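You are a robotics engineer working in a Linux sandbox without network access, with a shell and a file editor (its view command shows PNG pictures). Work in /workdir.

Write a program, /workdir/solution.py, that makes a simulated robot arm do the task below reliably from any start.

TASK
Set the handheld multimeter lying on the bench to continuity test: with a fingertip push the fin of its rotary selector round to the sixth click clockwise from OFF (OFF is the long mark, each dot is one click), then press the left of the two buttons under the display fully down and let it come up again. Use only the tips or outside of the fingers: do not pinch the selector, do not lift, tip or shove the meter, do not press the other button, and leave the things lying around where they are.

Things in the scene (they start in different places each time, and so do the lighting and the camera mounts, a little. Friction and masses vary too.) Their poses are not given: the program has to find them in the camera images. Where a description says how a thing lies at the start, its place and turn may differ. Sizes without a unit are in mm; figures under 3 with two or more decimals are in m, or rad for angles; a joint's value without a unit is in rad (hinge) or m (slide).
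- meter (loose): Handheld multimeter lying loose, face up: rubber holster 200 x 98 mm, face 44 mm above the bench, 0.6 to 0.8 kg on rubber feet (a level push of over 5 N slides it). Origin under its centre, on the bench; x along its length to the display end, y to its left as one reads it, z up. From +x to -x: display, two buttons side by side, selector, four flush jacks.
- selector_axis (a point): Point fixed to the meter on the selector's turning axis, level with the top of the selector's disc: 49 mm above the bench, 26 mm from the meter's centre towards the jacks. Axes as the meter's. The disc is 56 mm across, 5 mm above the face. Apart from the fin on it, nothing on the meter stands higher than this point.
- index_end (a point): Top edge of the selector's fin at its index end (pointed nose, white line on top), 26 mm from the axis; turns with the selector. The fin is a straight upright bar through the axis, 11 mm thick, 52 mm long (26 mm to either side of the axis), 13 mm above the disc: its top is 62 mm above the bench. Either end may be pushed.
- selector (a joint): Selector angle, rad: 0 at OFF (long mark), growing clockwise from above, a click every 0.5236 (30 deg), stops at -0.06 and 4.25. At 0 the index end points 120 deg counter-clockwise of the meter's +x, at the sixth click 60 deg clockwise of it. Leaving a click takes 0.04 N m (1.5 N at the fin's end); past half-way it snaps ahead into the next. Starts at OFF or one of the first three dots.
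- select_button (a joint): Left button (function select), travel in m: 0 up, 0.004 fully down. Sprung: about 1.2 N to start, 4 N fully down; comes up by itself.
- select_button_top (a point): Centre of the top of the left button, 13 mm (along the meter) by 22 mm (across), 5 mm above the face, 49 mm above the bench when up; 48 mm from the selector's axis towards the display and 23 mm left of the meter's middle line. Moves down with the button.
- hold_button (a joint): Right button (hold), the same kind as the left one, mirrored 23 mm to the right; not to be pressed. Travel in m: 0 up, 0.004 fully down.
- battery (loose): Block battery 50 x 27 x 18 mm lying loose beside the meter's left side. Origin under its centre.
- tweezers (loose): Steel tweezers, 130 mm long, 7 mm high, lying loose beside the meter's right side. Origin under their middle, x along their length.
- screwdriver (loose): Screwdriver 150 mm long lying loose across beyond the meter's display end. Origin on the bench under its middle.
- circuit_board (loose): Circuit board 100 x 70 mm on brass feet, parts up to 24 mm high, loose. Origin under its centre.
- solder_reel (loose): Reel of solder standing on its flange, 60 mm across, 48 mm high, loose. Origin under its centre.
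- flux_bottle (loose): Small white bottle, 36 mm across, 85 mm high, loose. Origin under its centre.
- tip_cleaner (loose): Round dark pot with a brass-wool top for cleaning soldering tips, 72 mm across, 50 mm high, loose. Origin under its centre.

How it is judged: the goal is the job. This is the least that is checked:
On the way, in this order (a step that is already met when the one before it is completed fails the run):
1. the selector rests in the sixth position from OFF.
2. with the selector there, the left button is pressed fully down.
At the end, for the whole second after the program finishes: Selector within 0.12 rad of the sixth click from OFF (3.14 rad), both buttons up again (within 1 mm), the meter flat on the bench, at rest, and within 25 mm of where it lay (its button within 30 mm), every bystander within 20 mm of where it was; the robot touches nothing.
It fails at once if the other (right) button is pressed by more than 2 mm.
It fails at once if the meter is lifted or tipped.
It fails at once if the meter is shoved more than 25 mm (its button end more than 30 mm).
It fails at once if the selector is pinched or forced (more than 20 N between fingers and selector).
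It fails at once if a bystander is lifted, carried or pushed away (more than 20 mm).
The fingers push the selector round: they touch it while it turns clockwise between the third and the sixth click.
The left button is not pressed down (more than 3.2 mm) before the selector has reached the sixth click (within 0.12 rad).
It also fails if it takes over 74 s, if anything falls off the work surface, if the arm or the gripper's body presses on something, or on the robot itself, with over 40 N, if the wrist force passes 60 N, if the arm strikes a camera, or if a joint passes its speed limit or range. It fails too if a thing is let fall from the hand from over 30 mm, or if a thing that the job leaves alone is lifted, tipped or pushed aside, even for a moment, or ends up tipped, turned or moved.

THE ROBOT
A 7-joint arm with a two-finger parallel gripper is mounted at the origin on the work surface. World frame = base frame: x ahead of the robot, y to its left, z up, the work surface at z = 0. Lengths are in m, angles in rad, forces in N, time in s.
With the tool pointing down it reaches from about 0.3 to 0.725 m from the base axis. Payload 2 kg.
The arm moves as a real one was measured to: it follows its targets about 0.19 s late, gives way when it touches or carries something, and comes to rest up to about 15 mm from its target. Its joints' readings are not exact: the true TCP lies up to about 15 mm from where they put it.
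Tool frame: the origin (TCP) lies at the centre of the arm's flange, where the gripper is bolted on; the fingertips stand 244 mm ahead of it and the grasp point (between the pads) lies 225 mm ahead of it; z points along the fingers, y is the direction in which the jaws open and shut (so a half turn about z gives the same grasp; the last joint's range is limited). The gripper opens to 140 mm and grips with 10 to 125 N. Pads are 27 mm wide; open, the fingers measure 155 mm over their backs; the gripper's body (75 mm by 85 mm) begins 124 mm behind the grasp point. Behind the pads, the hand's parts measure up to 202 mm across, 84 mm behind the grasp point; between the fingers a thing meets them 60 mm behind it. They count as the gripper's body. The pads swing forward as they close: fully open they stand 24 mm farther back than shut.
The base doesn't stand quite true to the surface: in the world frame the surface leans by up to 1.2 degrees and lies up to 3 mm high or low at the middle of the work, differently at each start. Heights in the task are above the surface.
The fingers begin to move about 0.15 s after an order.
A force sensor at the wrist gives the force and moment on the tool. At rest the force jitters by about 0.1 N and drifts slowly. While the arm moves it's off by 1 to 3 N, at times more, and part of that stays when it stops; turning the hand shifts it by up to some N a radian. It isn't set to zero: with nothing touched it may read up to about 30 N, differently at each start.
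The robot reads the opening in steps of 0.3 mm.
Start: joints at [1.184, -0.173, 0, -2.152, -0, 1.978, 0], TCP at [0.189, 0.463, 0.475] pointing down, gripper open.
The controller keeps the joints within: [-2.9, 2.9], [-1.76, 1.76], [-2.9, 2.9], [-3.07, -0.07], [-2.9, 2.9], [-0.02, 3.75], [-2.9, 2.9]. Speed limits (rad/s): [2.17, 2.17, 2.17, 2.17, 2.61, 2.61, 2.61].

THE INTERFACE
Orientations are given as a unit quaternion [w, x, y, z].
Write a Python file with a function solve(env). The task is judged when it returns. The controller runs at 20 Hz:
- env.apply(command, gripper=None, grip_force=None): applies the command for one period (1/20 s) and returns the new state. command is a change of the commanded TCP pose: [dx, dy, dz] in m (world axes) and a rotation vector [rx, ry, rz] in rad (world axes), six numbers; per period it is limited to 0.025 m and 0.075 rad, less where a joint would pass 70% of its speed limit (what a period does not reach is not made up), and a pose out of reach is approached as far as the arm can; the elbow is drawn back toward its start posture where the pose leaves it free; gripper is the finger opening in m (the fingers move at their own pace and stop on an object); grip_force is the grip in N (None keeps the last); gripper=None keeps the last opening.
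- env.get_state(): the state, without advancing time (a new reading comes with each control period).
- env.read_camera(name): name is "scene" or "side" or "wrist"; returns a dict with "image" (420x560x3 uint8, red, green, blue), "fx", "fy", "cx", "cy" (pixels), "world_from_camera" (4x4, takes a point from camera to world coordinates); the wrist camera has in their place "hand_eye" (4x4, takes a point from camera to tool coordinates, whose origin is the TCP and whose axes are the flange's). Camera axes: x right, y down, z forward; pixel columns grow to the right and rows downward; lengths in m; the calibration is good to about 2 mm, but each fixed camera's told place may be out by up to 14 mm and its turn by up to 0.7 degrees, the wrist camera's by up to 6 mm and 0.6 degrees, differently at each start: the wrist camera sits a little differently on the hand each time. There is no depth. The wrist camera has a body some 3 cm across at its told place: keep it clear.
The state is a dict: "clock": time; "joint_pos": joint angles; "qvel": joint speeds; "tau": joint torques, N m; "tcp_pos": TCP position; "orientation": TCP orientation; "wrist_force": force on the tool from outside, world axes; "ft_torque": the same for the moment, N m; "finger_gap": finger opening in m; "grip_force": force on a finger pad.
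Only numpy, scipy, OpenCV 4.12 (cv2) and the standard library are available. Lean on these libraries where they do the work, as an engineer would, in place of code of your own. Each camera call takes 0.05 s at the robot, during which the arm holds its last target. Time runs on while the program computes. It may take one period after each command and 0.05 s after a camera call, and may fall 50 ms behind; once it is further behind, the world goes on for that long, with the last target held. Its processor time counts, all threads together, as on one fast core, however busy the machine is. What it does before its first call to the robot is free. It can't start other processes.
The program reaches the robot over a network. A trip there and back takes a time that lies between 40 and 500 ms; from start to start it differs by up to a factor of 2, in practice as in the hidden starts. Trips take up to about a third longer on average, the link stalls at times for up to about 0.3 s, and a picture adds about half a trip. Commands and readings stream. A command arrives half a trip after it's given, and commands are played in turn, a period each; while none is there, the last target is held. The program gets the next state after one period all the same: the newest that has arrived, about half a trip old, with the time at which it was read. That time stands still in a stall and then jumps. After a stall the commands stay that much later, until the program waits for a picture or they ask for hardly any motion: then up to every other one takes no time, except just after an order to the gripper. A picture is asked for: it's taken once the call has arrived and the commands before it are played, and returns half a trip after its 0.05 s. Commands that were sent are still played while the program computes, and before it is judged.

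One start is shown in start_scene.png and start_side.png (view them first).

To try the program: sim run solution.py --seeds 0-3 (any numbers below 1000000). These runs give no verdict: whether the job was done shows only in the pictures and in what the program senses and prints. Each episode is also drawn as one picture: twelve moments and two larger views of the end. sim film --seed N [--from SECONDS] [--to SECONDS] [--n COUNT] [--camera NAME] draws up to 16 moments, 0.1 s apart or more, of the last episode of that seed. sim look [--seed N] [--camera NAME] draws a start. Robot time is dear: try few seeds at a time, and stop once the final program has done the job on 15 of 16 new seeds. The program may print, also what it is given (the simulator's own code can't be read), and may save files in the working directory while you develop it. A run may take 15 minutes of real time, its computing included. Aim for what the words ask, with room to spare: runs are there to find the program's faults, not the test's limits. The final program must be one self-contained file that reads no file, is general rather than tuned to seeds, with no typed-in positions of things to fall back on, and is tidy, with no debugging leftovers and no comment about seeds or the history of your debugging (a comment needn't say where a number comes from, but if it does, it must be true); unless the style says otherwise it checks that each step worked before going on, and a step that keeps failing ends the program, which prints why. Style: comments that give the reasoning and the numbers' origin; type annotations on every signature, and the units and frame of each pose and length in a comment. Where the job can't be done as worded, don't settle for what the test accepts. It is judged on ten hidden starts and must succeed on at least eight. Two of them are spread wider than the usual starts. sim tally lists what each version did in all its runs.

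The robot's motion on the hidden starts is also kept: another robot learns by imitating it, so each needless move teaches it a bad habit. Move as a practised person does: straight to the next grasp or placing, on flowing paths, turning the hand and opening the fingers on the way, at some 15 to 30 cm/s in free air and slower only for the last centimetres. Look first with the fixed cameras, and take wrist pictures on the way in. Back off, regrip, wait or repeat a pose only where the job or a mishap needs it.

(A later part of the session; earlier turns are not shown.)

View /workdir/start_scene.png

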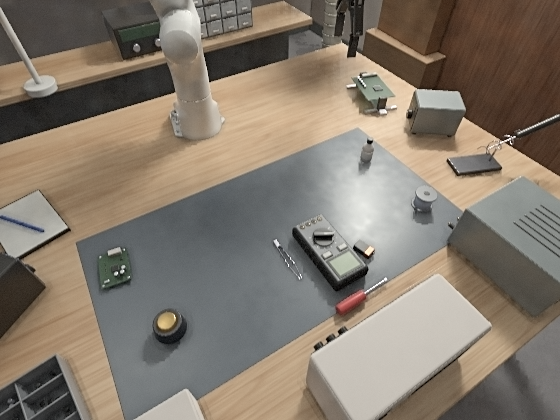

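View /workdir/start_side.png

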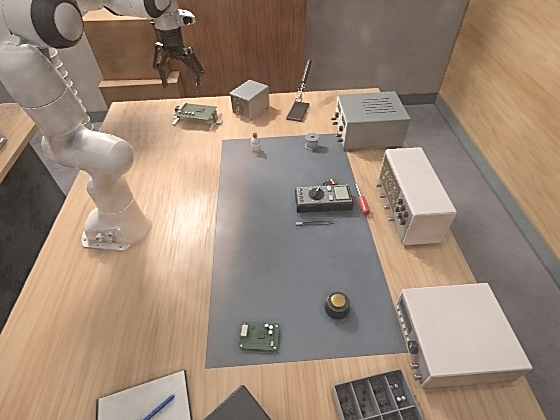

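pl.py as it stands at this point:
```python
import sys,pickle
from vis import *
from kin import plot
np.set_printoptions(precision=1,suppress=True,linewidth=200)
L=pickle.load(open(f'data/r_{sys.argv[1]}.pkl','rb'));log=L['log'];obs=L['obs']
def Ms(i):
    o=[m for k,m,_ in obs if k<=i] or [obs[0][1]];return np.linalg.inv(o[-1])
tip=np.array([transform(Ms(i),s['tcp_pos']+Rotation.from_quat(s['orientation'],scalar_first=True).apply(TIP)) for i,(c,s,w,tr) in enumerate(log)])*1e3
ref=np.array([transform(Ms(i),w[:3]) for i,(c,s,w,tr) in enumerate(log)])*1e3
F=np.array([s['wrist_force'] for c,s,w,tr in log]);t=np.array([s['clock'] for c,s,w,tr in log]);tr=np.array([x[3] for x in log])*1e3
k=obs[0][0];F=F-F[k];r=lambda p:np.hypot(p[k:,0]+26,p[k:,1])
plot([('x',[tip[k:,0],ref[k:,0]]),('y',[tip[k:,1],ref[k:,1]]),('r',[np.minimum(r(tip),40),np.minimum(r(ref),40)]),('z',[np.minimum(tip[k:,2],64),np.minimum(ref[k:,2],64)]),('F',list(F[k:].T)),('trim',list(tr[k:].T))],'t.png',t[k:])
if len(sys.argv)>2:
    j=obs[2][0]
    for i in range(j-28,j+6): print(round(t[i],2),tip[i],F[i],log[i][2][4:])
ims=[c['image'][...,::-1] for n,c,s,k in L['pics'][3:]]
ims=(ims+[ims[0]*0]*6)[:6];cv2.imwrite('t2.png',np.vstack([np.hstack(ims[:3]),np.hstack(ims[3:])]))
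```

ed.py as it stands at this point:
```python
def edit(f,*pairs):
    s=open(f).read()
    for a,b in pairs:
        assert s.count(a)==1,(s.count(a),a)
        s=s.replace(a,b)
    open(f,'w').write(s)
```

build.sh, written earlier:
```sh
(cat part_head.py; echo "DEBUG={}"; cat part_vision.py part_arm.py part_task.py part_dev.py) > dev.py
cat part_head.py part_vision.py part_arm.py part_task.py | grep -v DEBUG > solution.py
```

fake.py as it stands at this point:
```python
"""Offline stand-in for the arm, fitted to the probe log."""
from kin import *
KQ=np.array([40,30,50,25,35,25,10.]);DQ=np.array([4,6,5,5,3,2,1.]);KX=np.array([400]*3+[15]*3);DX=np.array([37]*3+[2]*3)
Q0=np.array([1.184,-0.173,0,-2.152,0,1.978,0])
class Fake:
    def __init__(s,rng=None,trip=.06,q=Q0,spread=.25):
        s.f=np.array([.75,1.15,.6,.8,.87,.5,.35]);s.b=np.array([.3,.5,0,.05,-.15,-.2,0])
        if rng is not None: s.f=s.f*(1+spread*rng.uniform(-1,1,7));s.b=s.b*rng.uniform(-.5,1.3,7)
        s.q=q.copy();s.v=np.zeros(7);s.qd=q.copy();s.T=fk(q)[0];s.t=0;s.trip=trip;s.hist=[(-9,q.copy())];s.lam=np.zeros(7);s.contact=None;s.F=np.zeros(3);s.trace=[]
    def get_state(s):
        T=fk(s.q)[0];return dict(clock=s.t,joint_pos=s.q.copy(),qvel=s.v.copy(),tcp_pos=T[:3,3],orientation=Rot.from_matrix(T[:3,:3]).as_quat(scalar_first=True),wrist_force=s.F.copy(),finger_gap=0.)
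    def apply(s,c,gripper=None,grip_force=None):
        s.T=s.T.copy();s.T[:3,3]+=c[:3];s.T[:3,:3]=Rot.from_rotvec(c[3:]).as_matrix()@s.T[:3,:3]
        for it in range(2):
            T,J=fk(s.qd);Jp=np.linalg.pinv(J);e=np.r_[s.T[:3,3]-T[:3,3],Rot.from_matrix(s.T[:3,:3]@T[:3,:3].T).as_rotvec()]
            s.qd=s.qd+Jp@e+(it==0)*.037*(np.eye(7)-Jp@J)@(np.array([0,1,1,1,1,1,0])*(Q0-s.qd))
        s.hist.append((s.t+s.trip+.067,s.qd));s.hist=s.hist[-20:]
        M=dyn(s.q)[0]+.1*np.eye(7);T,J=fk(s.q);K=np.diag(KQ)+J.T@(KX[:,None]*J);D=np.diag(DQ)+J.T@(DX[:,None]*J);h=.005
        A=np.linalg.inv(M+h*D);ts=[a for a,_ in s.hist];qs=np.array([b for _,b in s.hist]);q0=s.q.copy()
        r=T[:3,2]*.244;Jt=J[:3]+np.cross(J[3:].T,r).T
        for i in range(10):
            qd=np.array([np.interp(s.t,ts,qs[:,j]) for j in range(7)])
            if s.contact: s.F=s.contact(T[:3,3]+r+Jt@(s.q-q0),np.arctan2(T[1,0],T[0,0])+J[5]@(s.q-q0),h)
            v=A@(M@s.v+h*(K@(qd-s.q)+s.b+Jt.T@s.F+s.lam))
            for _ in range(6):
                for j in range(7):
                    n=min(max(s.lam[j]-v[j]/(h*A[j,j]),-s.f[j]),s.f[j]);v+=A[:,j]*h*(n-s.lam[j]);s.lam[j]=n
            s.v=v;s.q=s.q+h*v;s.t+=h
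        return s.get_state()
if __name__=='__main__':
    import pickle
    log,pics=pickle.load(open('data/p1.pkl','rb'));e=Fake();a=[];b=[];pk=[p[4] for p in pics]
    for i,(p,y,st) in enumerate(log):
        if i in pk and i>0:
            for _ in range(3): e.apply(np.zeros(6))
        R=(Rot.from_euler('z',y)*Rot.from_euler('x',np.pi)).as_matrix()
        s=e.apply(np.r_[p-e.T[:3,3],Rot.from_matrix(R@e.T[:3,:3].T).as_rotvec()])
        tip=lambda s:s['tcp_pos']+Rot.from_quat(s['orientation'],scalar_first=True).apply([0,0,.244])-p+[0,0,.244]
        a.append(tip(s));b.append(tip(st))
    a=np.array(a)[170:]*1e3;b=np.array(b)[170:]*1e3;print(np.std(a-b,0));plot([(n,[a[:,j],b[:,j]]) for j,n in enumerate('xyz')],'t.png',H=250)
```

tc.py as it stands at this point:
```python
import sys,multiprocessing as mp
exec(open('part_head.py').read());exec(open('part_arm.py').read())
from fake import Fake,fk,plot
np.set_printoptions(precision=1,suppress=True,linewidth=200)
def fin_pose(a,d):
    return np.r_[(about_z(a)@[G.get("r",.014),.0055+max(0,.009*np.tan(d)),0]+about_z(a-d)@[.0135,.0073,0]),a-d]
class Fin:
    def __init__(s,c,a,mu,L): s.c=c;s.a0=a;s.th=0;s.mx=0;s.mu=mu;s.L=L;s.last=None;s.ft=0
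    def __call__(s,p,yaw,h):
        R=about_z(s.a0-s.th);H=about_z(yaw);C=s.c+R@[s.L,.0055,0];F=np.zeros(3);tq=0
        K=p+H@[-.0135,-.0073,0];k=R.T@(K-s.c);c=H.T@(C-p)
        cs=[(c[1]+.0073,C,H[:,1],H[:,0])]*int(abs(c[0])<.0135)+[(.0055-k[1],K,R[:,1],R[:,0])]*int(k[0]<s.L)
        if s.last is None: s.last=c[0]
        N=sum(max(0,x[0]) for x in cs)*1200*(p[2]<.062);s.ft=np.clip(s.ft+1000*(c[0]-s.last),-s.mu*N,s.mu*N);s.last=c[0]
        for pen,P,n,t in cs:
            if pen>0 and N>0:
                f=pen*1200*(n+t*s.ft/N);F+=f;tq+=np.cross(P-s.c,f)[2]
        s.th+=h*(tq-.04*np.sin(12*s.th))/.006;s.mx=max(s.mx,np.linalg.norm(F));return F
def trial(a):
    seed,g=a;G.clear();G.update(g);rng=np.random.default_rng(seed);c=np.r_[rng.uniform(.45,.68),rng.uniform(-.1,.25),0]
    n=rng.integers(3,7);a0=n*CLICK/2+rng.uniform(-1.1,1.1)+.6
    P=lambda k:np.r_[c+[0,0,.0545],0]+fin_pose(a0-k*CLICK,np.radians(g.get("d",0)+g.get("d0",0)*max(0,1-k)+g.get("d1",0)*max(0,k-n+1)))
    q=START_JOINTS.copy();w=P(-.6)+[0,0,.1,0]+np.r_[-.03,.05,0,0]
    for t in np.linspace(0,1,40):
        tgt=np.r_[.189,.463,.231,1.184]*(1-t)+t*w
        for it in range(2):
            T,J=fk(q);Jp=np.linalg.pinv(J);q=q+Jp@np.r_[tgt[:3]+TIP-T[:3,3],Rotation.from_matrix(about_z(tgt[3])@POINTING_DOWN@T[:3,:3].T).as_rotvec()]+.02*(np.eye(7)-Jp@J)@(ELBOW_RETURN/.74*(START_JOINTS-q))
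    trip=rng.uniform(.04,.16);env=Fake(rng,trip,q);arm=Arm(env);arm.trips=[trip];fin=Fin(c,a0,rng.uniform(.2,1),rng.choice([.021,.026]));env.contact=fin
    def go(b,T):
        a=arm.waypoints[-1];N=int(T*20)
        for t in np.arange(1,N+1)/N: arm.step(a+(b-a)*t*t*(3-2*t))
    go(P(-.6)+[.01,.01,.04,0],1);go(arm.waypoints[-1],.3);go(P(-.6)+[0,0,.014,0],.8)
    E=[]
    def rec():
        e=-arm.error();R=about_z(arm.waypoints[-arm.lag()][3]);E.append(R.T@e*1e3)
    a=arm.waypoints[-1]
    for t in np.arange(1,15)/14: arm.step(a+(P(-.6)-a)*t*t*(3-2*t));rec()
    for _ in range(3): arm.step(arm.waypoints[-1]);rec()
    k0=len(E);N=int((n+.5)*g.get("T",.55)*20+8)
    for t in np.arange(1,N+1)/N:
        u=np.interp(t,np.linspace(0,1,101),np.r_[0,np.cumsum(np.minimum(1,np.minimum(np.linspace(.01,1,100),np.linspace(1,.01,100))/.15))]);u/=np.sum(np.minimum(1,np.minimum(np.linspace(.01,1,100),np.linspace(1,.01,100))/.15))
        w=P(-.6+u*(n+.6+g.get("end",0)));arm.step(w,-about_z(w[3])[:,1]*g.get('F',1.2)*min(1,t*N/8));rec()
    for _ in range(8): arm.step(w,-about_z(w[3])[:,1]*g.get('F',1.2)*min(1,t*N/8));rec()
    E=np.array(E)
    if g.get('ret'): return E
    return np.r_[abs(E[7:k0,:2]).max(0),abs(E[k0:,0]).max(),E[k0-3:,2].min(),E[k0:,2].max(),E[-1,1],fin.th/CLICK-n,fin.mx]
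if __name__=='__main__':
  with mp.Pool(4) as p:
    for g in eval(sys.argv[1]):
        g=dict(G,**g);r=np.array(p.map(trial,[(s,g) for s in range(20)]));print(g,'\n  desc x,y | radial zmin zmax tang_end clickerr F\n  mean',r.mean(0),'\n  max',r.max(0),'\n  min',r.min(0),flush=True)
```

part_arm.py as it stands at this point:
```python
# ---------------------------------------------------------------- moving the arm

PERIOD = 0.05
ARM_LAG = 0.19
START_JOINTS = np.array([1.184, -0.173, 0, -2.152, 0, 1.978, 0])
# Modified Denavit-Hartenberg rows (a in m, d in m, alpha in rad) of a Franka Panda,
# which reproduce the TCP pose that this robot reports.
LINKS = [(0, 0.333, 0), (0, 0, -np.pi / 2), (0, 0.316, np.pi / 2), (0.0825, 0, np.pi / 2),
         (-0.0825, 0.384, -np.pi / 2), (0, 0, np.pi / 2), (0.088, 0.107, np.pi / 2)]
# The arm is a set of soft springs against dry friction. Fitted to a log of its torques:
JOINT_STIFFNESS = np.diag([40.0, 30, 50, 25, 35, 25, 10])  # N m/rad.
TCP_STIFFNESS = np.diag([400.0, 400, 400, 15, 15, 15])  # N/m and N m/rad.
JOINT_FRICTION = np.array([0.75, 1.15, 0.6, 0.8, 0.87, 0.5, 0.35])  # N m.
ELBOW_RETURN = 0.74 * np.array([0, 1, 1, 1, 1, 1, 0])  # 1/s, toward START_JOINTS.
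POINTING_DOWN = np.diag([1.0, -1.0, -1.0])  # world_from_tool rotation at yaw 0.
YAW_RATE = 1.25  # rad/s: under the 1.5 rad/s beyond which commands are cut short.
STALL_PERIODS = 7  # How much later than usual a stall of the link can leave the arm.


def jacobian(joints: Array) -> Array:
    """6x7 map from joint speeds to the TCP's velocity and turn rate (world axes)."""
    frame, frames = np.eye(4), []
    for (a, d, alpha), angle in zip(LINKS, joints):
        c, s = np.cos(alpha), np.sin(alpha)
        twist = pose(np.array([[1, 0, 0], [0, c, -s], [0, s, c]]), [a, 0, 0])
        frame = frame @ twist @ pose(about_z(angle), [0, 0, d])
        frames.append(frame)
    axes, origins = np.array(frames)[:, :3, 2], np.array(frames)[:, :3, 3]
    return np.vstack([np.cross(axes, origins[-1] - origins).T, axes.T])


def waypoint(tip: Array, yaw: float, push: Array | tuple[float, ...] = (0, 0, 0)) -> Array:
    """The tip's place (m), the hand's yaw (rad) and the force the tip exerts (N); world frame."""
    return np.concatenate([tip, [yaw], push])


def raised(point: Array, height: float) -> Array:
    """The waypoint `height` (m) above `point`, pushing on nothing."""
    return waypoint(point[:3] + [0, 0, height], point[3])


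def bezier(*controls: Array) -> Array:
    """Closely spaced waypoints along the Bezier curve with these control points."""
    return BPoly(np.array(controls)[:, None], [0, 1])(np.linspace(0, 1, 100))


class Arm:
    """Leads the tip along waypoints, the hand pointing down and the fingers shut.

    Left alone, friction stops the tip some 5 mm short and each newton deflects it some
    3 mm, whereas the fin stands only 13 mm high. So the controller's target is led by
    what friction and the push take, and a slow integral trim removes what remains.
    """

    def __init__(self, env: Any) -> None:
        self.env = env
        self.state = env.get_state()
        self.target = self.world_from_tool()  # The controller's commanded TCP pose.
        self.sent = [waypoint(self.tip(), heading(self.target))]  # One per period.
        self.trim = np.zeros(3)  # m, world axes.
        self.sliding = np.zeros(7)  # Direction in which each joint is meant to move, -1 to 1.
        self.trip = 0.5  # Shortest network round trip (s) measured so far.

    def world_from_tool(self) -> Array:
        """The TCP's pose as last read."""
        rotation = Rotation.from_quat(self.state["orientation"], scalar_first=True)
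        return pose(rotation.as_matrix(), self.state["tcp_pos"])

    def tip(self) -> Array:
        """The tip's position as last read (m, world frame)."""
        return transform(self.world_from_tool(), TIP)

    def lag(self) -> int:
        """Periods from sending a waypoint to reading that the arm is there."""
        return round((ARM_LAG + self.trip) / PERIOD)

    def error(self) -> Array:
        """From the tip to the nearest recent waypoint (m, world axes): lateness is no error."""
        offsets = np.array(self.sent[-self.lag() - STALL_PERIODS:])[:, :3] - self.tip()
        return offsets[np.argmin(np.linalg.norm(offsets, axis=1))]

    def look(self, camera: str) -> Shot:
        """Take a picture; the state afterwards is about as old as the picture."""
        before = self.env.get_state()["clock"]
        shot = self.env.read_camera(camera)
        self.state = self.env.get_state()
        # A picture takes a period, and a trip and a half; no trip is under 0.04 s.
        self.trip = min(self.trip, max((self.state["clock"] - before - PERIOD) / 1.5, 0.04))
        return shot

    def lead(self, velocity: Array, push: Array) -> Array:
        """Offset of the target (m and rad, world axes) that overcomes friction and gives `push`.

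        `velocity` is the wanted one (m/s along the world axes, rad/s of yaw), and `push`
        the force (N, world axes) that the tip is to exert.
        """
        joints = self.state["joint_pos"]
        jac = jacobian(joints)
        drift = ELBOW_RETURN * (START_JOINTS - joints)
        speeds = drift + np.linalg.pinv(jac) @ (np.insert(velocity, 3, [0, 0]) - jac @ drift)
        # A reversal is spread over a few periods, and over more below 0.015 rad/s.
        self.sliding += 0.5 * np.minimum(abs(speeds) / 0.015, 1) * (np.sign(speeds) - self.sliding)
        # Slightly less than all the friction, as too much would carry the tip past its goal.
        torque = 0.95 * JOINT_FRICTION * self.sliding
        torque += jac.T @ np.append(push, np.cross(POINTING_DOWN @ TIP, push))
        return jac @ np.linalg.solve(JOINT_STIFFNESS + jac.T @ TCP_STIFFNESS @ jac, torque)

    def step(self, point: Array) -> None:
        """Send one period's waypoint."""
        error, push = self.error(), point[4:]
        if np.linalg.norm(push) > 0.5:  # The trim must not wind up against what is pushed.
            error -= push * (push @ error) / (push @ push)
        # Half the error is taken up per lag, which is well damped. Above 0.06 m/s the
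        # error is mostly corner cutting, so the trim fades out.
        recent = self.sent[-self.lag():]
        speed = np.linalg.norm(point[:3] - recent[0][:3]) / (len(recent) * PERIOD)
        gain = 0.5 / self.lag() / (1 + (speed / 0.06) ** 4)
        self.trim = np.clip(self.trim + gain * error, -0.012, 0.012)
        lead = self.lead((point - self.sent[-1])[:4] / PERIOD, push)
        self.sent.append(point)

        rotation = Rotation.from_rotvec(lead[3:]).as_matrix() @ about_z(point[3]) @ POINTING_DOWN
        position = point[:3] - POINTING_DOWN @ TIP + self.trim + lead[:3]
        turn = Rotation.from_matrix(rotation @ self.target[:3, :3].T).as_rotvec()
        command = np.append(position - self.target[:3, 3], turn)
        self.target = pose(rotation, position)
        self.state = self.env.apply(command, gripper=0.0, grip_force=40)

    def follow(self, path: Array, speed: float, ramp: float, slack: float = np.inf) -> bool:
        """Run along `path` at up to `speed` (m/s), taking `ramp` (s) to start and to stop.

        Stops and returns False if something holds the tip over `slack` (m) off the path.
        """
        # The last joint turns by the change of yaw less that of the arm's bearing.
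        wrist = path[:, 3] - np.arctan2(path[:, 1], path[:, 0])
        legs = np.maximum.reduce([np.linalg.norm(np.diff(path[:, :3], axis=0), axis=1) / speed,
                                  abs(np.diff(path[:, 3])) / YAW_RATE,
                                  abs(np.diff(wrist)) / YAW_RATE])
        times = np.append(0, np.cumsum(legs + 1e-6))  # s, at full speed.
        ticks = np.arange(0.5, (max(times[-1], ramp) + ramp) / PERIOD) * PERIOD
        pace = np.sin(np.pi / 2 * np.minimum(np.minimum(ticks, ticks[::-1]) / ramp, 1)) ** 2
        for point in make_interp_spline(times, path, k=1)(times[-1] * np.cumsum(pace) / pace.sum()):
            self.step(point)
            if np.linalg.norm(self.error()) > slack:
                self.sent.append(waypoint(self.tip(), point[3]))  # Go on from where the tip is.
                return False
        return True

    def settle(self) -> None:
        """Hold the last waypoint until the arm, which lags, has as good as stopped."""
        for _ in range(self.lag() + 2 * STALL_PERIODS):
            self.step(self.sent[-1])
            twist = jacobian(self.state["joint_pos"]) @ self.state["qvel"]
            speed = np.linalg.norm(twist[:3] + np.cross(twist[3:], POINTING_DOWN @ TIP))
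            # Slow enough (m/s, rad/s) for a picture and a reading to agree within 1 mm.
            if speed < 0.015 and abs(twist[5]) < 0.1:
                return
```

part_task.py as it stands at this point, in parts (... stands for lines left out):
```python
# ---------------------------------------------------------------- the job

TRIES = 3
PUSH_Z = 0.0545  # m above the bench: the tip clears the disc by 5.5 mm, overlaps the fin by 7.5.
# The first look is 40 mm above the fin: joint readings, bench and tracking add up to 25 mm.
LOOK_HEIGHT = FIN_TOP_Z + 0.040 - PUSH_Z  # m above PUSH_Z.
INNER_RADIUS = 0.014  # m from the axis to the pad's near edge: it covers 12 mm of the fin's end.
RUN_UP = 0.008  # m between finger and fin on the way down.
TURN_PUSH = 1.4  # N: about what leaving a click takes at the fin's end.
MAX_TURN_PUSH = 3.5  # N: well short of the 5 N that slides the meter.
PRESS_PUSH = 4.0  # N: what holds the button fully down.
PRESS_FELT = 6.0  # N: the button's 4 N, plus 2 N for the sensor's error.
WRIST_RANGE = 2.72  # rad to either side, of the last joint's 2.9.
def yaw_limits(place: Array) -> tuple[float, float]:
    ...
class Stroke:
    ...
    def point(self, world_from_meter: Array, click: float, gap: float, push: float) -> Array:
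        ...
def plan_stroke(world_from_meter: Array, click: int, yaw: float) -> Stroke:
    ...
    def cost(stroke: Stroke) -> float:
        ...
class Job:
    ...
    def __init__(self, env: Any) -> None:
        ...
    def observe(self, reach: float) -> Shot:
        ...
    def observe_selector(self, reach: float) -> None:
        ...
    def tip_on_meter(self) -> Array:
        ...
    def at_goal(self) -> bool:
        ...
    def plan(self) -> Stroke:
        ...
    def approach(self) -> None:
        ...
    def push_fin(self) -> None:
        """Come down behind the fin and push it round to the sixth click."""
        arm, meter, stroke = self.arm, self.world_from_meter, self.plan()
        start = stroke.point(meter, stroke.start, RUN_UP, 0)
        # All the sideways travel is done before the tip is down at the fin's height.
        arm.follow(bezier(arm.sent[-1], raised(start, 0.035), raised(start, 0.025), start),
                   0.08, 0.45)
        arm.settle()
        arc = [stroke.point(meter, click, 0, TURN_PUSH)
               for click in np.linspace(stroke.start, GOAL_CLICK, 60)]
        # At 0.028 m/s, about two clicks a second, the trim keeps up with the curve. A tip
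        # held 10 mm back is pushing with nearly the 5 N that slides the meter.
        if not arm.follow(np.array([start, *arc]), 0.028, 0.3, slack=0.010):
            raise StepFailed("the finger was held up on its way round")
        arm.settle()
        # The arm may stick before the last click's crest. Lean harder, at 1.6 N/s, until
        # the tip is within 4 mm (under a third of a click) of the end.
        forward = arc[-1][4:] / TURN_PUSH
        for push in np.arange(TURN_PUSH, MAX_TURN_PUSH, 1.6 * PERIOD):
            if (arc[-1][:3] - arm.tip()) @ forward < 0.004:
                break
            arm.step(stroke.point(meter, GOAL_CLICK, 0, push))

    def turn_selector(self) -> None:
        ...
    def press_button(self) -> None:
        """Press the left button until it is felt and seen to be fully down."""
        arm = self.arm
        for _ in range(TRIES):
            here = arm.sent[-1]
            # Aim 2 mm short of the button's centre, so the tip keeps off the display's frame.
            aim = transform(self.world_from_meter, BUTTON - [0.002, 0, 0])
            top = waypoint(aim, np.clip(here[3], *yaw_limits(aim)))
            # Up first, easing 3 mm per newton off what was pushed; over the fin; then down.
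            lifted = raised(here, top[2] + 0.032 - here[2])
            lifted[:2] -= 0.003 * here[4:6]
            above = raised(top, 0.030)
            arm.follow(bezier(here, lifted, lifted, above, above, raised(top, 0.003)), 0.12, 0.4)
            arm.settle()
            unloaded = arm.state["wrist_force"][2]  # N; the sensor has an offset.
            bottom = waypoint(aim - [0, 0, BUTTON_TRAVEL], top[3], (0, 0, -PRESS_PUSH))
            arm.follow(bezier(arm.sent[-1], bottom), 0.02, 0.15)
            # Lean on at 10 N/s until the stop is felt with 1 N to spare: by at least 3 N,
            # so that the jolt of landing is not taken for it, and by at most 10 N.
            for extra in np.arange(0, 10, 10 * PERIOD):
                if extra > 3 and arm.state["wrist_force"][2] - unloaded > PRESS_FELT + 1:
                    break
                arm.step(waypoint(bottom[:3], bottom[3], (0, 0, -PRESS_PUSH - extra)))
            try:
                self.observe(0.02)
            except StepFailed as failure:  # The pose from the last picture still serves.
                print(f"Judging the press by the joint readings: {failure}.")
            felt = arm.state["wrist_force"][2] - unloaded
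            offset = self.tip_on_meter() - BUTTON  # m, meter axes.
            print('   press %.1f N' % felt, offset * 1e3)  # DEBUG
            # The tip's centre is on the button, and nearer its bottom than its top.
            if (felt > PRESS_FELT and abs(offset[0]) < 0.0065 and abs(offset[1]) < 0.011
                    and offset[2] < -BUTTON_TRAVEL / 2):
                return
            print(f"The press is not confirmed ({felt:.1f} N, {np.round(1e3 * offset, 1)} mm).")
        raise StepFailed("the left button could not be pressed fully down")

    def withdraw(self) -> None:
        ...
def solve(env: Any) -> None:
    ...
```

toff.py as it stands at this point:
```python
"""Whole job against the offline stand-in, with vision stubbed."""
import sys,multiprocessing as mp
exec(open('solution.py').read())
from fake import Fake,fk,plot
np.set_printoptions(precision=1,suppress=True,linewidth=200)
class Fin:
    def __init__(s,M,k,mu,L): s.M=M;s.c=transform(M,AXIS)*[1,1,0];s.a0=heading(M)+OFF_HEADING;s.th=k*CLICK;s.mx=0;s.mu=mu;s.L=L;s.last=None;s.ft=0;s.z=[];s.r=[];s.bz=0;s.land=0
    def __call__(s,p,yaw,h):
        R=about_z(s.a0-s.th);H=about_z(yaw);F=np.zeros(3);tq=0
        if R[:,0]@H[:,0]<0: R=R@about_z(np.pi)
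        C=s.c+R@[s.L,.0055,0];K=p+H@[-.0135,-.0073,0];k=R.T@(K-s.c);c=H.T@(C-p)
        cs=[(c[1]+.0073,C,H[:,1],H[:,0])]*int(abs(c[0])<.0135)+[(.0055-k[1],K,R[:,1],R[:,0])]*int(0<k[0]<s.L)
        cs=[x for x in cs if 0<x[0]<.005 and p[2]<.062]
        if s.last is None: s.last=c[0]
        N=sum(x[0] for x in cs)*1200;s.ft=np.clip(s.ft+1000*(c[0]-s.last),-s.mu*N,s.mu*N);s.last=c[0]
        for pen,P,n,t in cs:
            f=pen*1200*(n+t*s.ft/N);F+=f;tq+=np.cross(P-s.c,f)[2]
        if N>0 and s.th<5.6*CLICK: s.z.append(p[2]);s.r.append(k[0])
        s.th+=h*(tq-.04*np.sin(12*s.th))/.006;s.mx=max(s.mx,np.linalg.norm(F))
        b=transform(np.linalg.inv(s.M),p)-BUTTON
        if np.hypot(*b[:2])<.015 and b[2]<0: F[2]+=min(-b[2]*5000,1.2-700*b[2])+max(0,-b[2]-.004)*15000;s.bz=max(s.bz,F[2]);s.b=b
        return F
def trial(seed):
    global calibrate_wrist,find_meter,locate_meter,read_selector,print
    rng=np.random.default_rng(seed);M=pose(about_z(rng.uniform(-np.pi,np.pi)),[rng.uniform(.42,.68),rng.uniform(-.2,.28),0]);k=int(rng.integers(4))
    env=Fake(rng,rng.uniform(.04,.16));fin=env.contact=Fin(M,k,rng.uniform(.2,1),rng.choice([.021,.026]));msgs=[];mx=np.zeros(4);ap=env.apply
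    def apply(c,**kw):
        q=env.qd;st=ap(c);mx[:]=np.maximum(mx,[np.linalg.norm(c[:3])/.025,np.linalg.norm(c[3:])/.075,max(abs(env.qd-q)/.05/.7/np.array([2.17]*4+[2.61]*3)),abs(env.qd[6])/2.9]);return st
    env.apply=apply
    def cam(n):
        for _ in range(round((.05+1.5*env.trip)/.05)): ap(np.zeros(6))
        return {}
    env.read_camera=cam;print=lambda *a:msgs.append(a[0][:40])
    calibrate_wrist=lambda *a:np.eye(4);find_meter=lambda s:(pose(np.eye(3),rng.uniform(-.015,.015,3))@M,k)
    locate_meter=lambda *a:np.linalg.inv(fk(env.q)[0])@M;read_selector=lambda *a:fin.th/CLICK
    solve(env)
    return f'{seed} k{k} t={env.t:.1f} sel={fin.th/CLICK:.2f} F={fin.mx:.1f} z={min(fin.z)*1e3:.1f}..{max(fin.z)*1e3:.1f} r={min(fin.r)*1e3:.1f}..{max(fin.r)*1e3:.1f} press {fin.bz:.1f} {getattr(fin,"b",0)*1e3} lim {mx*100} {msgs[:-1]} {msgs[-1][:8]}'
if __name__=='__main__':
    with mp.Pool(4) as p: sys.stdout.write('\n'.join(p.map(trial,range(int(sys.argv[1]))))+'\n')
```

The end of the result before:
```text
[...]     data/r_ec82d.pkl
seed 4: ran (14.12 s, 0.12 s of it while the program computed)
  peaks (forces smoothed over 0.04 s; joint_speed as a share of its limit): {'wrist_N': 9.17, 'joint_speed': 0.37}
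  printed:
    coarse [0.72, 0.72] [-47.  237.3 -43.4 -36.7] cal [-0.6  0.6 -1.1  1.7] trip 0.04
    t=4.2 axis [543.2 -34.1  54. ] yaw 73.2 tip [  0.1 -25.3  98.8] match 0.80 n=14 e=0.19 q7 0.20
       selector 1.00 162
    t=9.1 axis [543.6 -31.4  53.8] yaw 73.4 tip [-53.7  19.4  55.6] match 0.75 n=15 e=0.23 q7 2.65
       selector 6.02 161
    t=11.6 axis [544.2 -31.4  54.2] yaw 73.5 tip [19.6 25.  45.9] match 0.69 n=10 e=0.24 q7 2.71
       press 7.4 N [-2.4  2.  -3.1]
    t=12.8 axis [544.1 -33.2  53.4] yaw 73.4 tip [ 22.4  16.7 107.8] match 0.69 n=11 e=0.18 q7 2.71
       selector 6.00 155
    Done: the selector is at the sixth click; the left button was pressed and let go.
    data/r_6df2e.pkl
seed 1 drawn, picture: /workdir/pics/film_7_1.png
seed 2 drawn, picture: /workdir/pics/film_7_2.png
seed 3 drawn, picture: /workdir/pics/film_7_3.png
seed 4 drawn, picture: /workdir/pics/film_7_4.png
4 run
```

```bash
cd /workdir; python pl.py d23c9 >/dev/null; cp t.png t3.png; python pl.py ec82d v
```

View /workdir/t.png

View /workdir/t3.png

```text
9.49 [17.5 15.7 79.9] [ 0.6 -1.   1.9] [-0. -0. -0.]
9.54 [17.3 20.8 77.5] [ 0.5 -0.7  1.4] [-0. -0. -0.]
9.59 [16.7 24.4 73.8] [-0.8 -0.7  1.1] [-0. -0. -0.]
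9.64 [16.5 26.3 69.4] [-0.5  0.3  0.1] [-0. -0. -0.]
9.69 [16.5 27.  64.7] [-0.1 -1.6  0.5] [-0. -0. -0.]
9.74 [16.4 26.8 60.2] [ 0.7 -1.6  0.1] [-0. -0. -0.]
9.79 [16.3 26.2 56.4] [-0.4 -0.5 -0.8] [-0. -0. -0.]
9.84 [16.  25.5 53.5] [-0.  -1.5 -0.9] [-0. -0. -0.]
9.89 [15.8 24.8 51.8] [ 0.3 -1.5 -0.9] [-0. -0. -0.]
9.94 [15.6 24.1 51.2] [-0.1 -1.6 -0.3] [-0. -0. -0.]
9.99 [15.6 23.4 51.1] [-0.1 -1.4 -0.5] [-0. -0. -0.]
10.04 [15.7 22.8 51.1] [-0.  -0.8 -0.3] [-0.  -0.  -0.3]
10.09 [15.7 22.3 51. ] [ 0.  -1.1 -0.1] [-0.  -0.  -0.9]
10.14 [15.7 22.  51. ] [-0.3 -1.1  0.1] [-0.  -0.  -1.4]
10.19 [15.7 21.9 50.9] [-0.  -1.2 -0.2] [-0. -0. -2.]
10.24 [15.6 21.9 50.8] [ 0.3 -1.6 -0.1] [-0.  -0.  -2.6]
10.29 [15.5 22.  50.5] [ 0.  -1.9  0.5] [-0.  -0.  -3.1]
10.34 [15.5 22.1 50. ] [-0.4 -1.6  1.1] [-0.  -0.  -3.7]
10.39 [15.5 22.1 49.3] [-0.4 -1.1  1.6] [-0. -0. -4.]
10.44 [15.5 22.1 48.3] [-1.2 -1.7  1.8] [-0. -0. -4.]
10.49 [15.5 22.2 47.2] [-1.5 -1.6  3.5] [ 0.  0. -4.]
10.54 [15.5 22.2 46.2] [-0.9 -1.2  5.3] [ 0.   0.  -4.5]
10.59 [15.9 22.2 46.2] [-4.3 -1.4  5.9] [ 0.  0. -5.]
10.64 [15.9 22.3 46.1] [-4.2 -1.6  6.7] [ 0.   0.  -5.5]
10.69 [15.9 22.3 46.1] [-3.8 -1.6  7.7] [ 0.  0. -6.]
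10.74 [15.9 22.3 46. ] [-3.7 -1.5  7.9] [ 0.   0.  -6.5]
10.79 [15.9 22.3 46. ] [-4.1 -1.4  8.2] [ 0.  0. -7.]
10.84 [15.9 22.3 46. ] [-3.9 -1.6  8.3] [ 0.  0. -7.]
11.02 [15.4 22.4 45.5] [-4.5 -1.7  9.6] [ 0.  0. -7.]
11.08 [15.4 22.4 45.5] [-4.6 -1.7  9.5] [ 0.   0.  -6.9]
11.12 [15.4 22.4 45.5] [-4.7 -1.6  9.8] [ 0.   0.  -6.6]
11.18 [15.5 22.4 45.5] [-5.  -1.8  9.3] [ 0.   0.  -6.2]
11.22 [15.4 22.4 45.7] [-3.6 -1.9  6.5] [ 0.   0.  -5.5]
11.28 [15.4 22.4 45.9] [-2.6 -2.   3.2] [ 0.   0.  -4.6]
```

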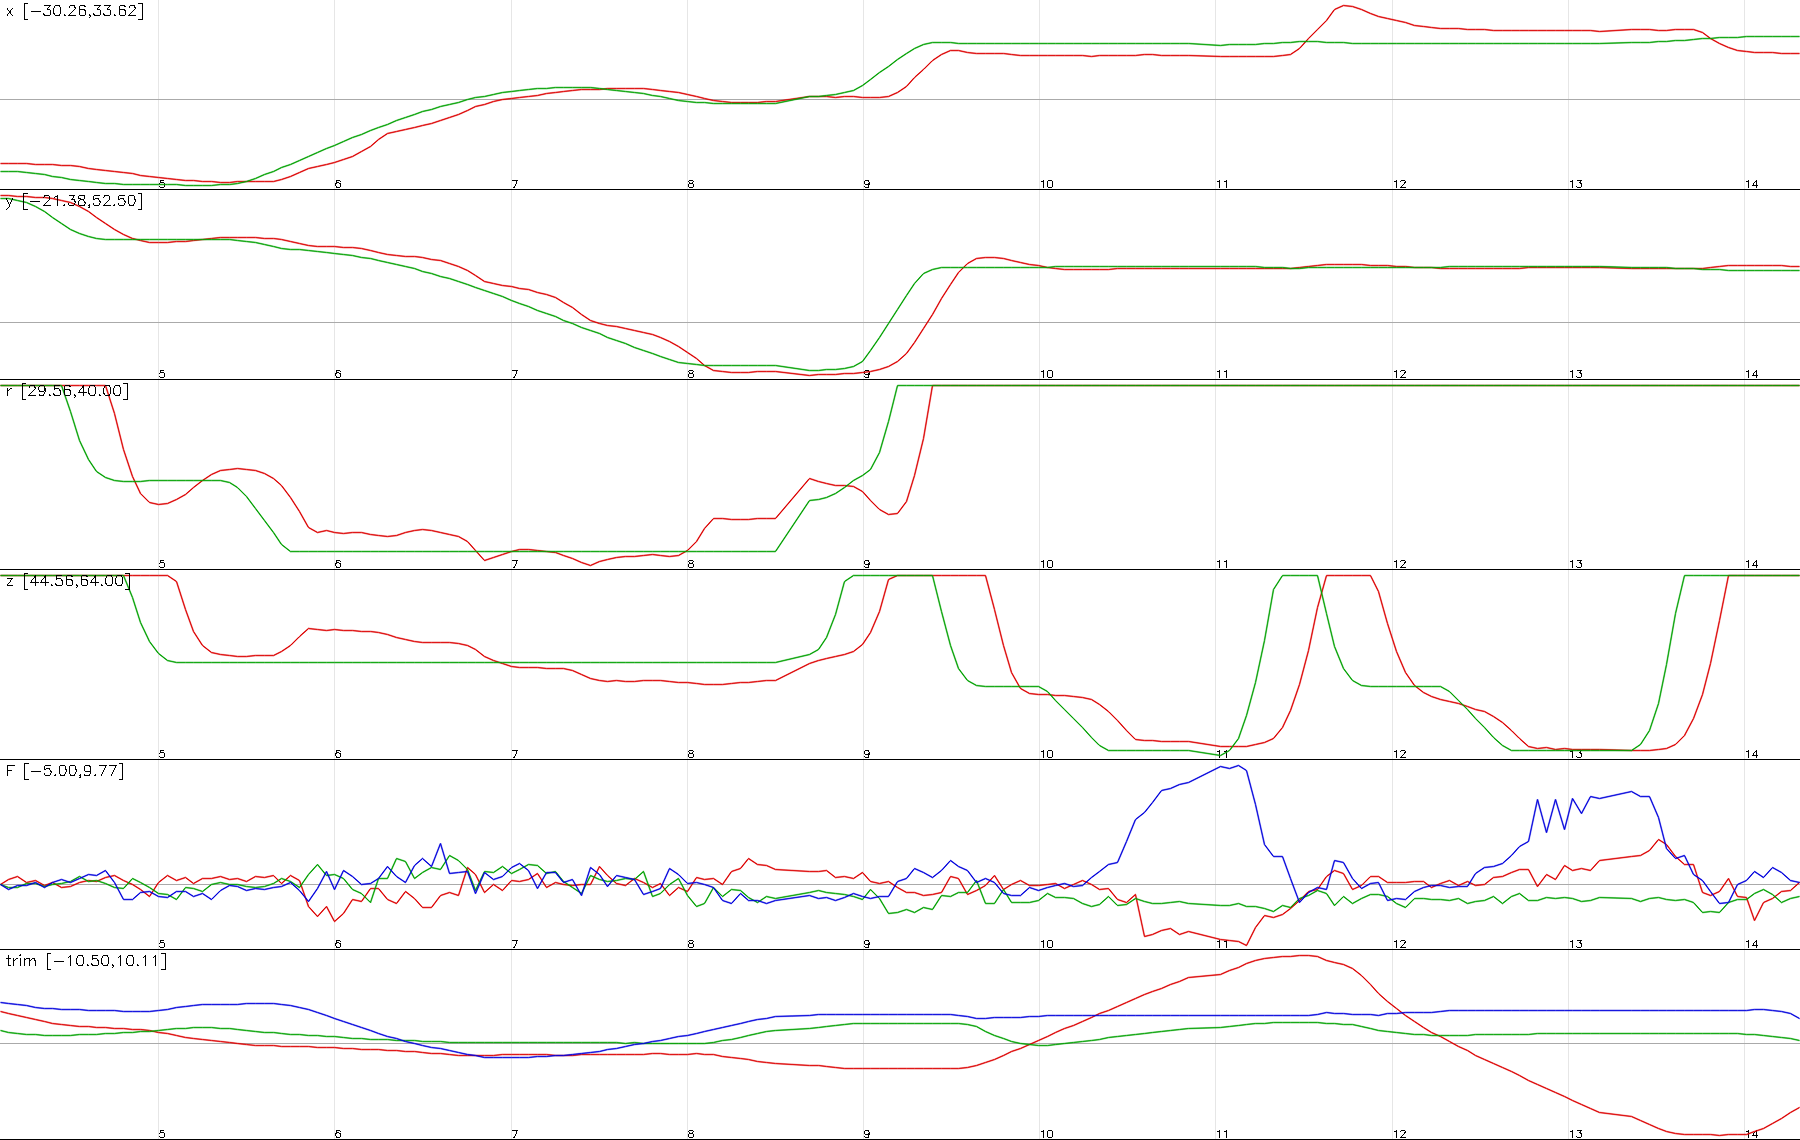

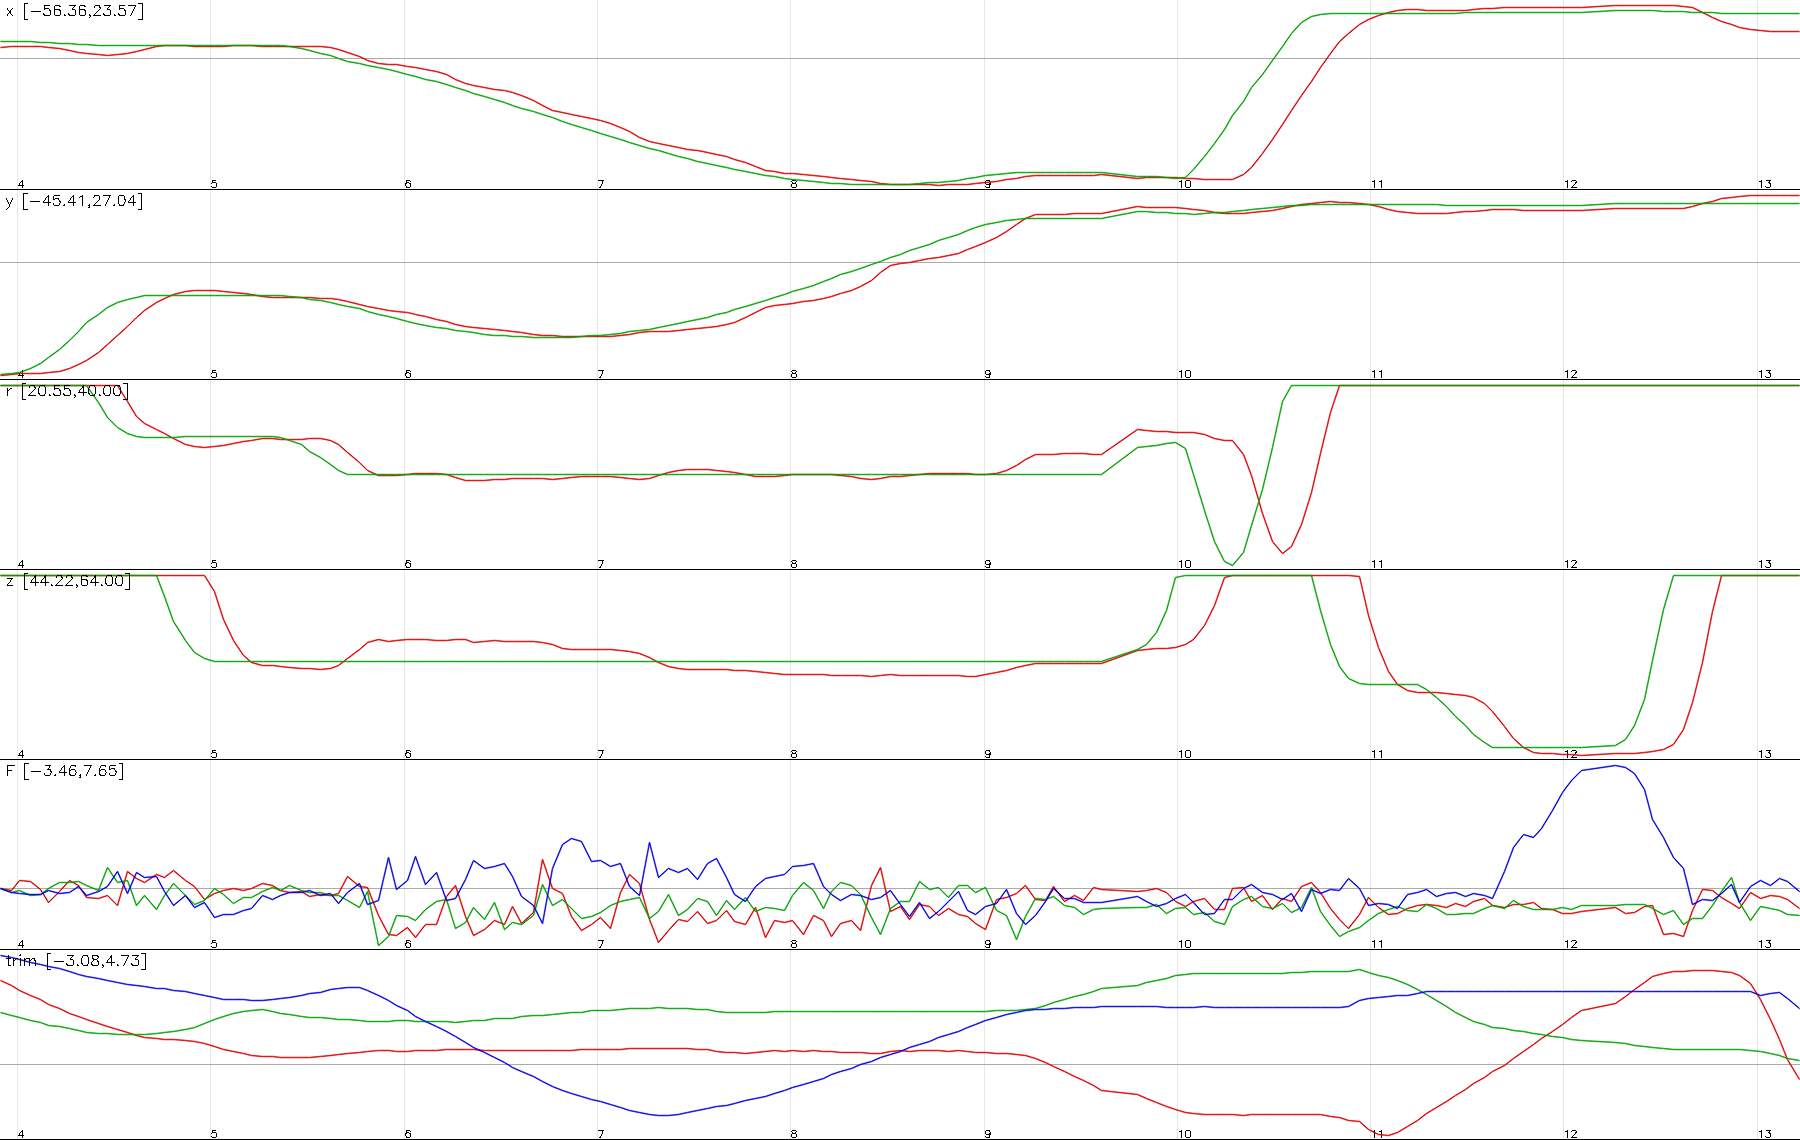

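```bash
cd /workdir; cat > fr.py <<'E'
import pickle,glob
from fake import *
np.set_printoptions(precision=2,suppress=True,linewidth=200)
for f in sorted(glob.glob('data/r_*.pkl')):
    L=pickle.load(open(f,'rb'));log=L['log'];q=np.array([x[1]['joint_pos'] for x in log]);v=np.array([x[1]['qvel'] for x in log]);t=np.array([x[1]['clock'] for x in log]);tau=np.array([x[1]['tau'] for x in log])
    ok=np.r_[True,np.diff(t)>0];free=np.array([np.linalg.norm(log[max(0,i-5)][2][4:])<.1 for i in range(len(log))])
    q,v,t,tau,free=q[ok],v[ok],t[ok],tau[ok],free[ok];a=np.gradient(v,t,axis=0)
    r=np.array([tau[i]-(lambda M,G:(M+.1*np.eye(7))@a[i]+G.sum(0))(*dyn(q[i])) for i in range(len(t))]);o=[]
    near=t>3.5
    for j in range(7):
        p=free&near&(v[:,j]>.02);n=free&near&(v[:,j]<-.02)
        o.append(((np.median(r[p,j])-np.median(r[n,j]))/2,(np.median(r[p,j])+np.median(r[n,j]))/2) if p.sum()>2 and n.sum()>2 else (np.nan,np.nan))
    print(f,*np.array(o).T)
E
python fr.py
```

```text
data/r_28336.pkl [ nan 1.2   nan 0.89  nan 0.72  nan] [  nan  0.75   nan -0.51   nan -0.17   nan]
data/r_2cf29.pkl [ nan 1.06  nan 0.92 0.87  nan 0.36] [  nan  0.05   nan -0.64 -0.02   nan -0.  ]
data/r_6df2e.pkl [0.78 1.09  nan 0.9   nan 0.72  nan] [ 0.28  0.39   nan -0.52   nan -0.15   nan]
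data/r_d23c9.pkl [ nan 1.04  nan 0.88  nan 0.86  nan] [  nan  0.08   nan -0.66   nan -0.25   nan]
data/r_ec82d.pkl [ nan 1.17  nan 0.83  nan 0.82 0.35] [  nan -0.1    nan -0.9    nan -0.31  0.01]
```

```bash
cd /workdir; python - <<'E'
from ed import edit
edit('fake.py',('[.75,1.15,.6,.8,.87,.5,.35]);s.b=np.array([.3,.5,0,.05,-.15,-.2,0])','[.78,1.12,.62,.87,.87,.78,.35]);s.b=np.array([.3,.5,0,.05,-.15,.08,0])'),('spread=.25','spread=.12'))
edit('part_arm.py',('[0.75, 1.15, 0.6, 0.8, 0.87, 0.5, 0.35]','[0.78, 1.12, 0.62, 0.87, 0.87, 0.78, 0.35]'),
('''        if np.linalg.norm(push) > 0.5:  # The trim must not wind up against what is pushed.
            error -= push * (push @ error) / (push @ push)
''','''        # The trim must not wind up against a contact. Pressing down pins the tip
        # altogether; a level push holds it back only along the push.
        if push[2] < -0.5:
            error = np.zeros(3)
        elif np.linalg.norm(push) > 0.3:
            error -= push * (push @ error) / (push @ push)
'''),
('''        gain = 0.5 / self.lag() / (1 + (speed / 0.06) ** 4)
        self.trim = np.clip(self.trim + gain * error, -0.012, 0.012)
        lead = self.lead((point - self.sent[-1])[:4] / PERIOD, push)
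''','''        error /= 1 + (speed / 0.06) ** 4
        self.trim = np.clip(self.trim + G.get('ki',0.5) / self.lag() * error, -0.012, 0.012)
        lead = self.lead((point - self.sent[-1])[:4] / PERIOD + np.append(G.get('ke',0) * error, 0), push)
'''),('0.95 * JOINT','G.get("ff",0.95) * JOINT'),('PERIOD = 0.05','G = {}\nPERIOD = 0.05'))
edit('part_task.py',('''        arc = [stroke.point(meter, click, 0, TURN_PUSH)
               for click in np.linspace(stroke.start, GOAL_CLICK, 60)]
''','''        # The push builds up over the first third of a click, once the finger is on the fin.
        arc = [stroke.point(meter, click, 0, TURN_PUSH * min(1, 3 * abs(click - stroke.start)))
               for click in np.linspace(stroke.start, GOAL_CLICK, 60)]
'''),('PUSH_Z = 0.0545  # m above the bench: the tip clears the disc by 5.5 mm, overlaps the fin by 7.5.','PUSH_Z = 0.055  # m above the bench: the tip clears the disc by 6 mm and overlaps the fin by 7.'),
('raised(top, 0.003)), 0.12, 0.4)','raised(top, 0.003)), G.get("v",0.12), G.get("ramp",0.4))'))
edit('toff.py',("def trial(seed):\n","def trial(a):\n    seed,g=a;G.clear();G.update(g)\n"),("    solve(env)\n","""    solve(env)
    if g.get('stat'):
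        b=(fin.b+[.002,0,0])*1e3;return [env.t,min(fin.z)*1e3,max(fin.z)*1e3,min(fin.r)*1e3,max(fin.r)*1e3,fin.mx,fin.bz,np.hypot(*b[:2]),len(msgs)-1,np.linalg.norm((transform(np.linalg.inv(M)@fk(env.q)[0],TIP)-BUTTON)[:2])*1e3]
"""),("    with mp.Pool(4) as p: sys.stdout.write('\\n'.join(p.map(trial,range(int(sys.argv[1]))))+'\\n')","""    with mp.Pool(4) as p:
      if len(sys.argv)<3: sys.stdout.write('\\n'.join(p.map(trial,[(s,{}) for s in range(int(sys.argv[1]))]))+'\\n')
      else:
        for g in eval(sys.argv[2]):
            r=np.array(p.map(trial,[(s,dict(g,stat=1)) for s in range(int(sys.argv[1]))]));sys.stdout.write(f'{g} t zmin zmax rmin rmax F press lat retries drift\\n  {r.mean(0)}\\n  {r.min(0)}\\n  {r.max(0)}\\n')"""))
E
sh build.sh; export OMP_NUM_THREADS=1; python fake.py; python toff.py 24 "[{},dict(ke=2),dict(ke=2,ki=.3),dict(ke=4,ki=.3),dict(ff=.8),dict(ff=1.05),dict(v=.1,ramp=.6),dict(ki=.3)]"
```

```text
[0.48780566 0.62673507 0.28191911]
{} t zmin zmax rmin rmax F press lat retries drift
  [12.9 54.  58.2 12.5 14.8  2.4  9.8  1.2  0.   2.6]
  [10.8 53.1 56.9 10.8 13.7  2.   8.6  0.1  0.   1.1]
  [15.1 54.3 60.1 13.5 17.7  3.1 12.9  2.6  0.   4.1]
{'ke': 2} t zmin zmax rmin rmax F press lat retries drift
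  [13.1 53.9 57.4 12.6 14.9  2.3  9.7  1.2  0.   2.5]
  [11.2 53.  56.1 10.7 13.9  1.9  8.6  0.3  0.   1.4]
  [15.  54.6 58.6 13.6 17.1  2.8 11.2  2.7  0.   3.8]
{'ke': 2, 'ki': 0.3} t zmin zmax rmin rmax F press lat retries drift
  [12.9 54.2 57.3 12.5 14.8  2.3  9.7  1.   0.   2.3]
  [11.  53.  56.  10.8 13.9  1.9  8.7  0.4  0.   1.5]
  [14.9 54.7 58.3 13.6 16.3  2.8 10.8  2.4  0.   3.5]
{'ke': 4, 'ki': 0.3} t zmin zmax rmin rmax F press lat retries drift
  [12.9 54.2 57.1 12.6 14.8  2.3  9.7  0.9  0.   2.4]
  [11.  53.  56.  11.3 13.9  1.8  8.8  0.2  0.   1.4]
  [14.8 54.7 58.  13.4 16.3  2.9 10.9  2.5  0.   3.4]
{'ff': 0.8} t zmin zmax rmin rmax F press lat retries drift
  [13.  53.7 58.4 12.5 15.   2.4  9.4  1.1  0.   3.1]
  [11.2 52.2 56.8 10.6 13.9  2.   8.3  0.4  0.   1.2]
  [15.  54.5 60.4 13.7 18.2  3.3 12.4  3.   0.   4.8]
{'ff': 1.05} t zmin zmax rmin rmax F press lat retries drift
  [12.9 54.  58.4 12.3 14.9  2.4  9.9  1.4  0.   2.4]
  [10.6 53.4 57.1 10.8 13.8  2.   8.4  0.5  0.   0.2]
  [15.3 54.3 60.  13.2 17.4  3.  12.9  2.6  0.   4.1]
{'v': 0.1, 'ramp': 0.6} t zmin zmax rmin rmax F press lat retries drift
  [13.2 54.  58.2 12.5 14.8  2.4  9.6  1.   0.   2.4]
  [11.  53.1 56.9 10.8 13.7  2.   8.5  0.1  0.   1. ]
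  [15.3 54.3 60.1 13.5 17.7  3.1 12.   2.2  0.   4. ]
{'ki': 0.3} t zmin zmax rmin rmax F press lat retries drift
  [12.9 54.3 57.8 12.6 15.1  2.4  9.8  1.   0.   2.3]
  [10.6 53.1 56.7 10.8 13.8  2.   8.3  0.1  0.   0.9]
  [15.  54.8 59.1 13.5 16.6  2.8 13.   2.5  0.   4.2]
```

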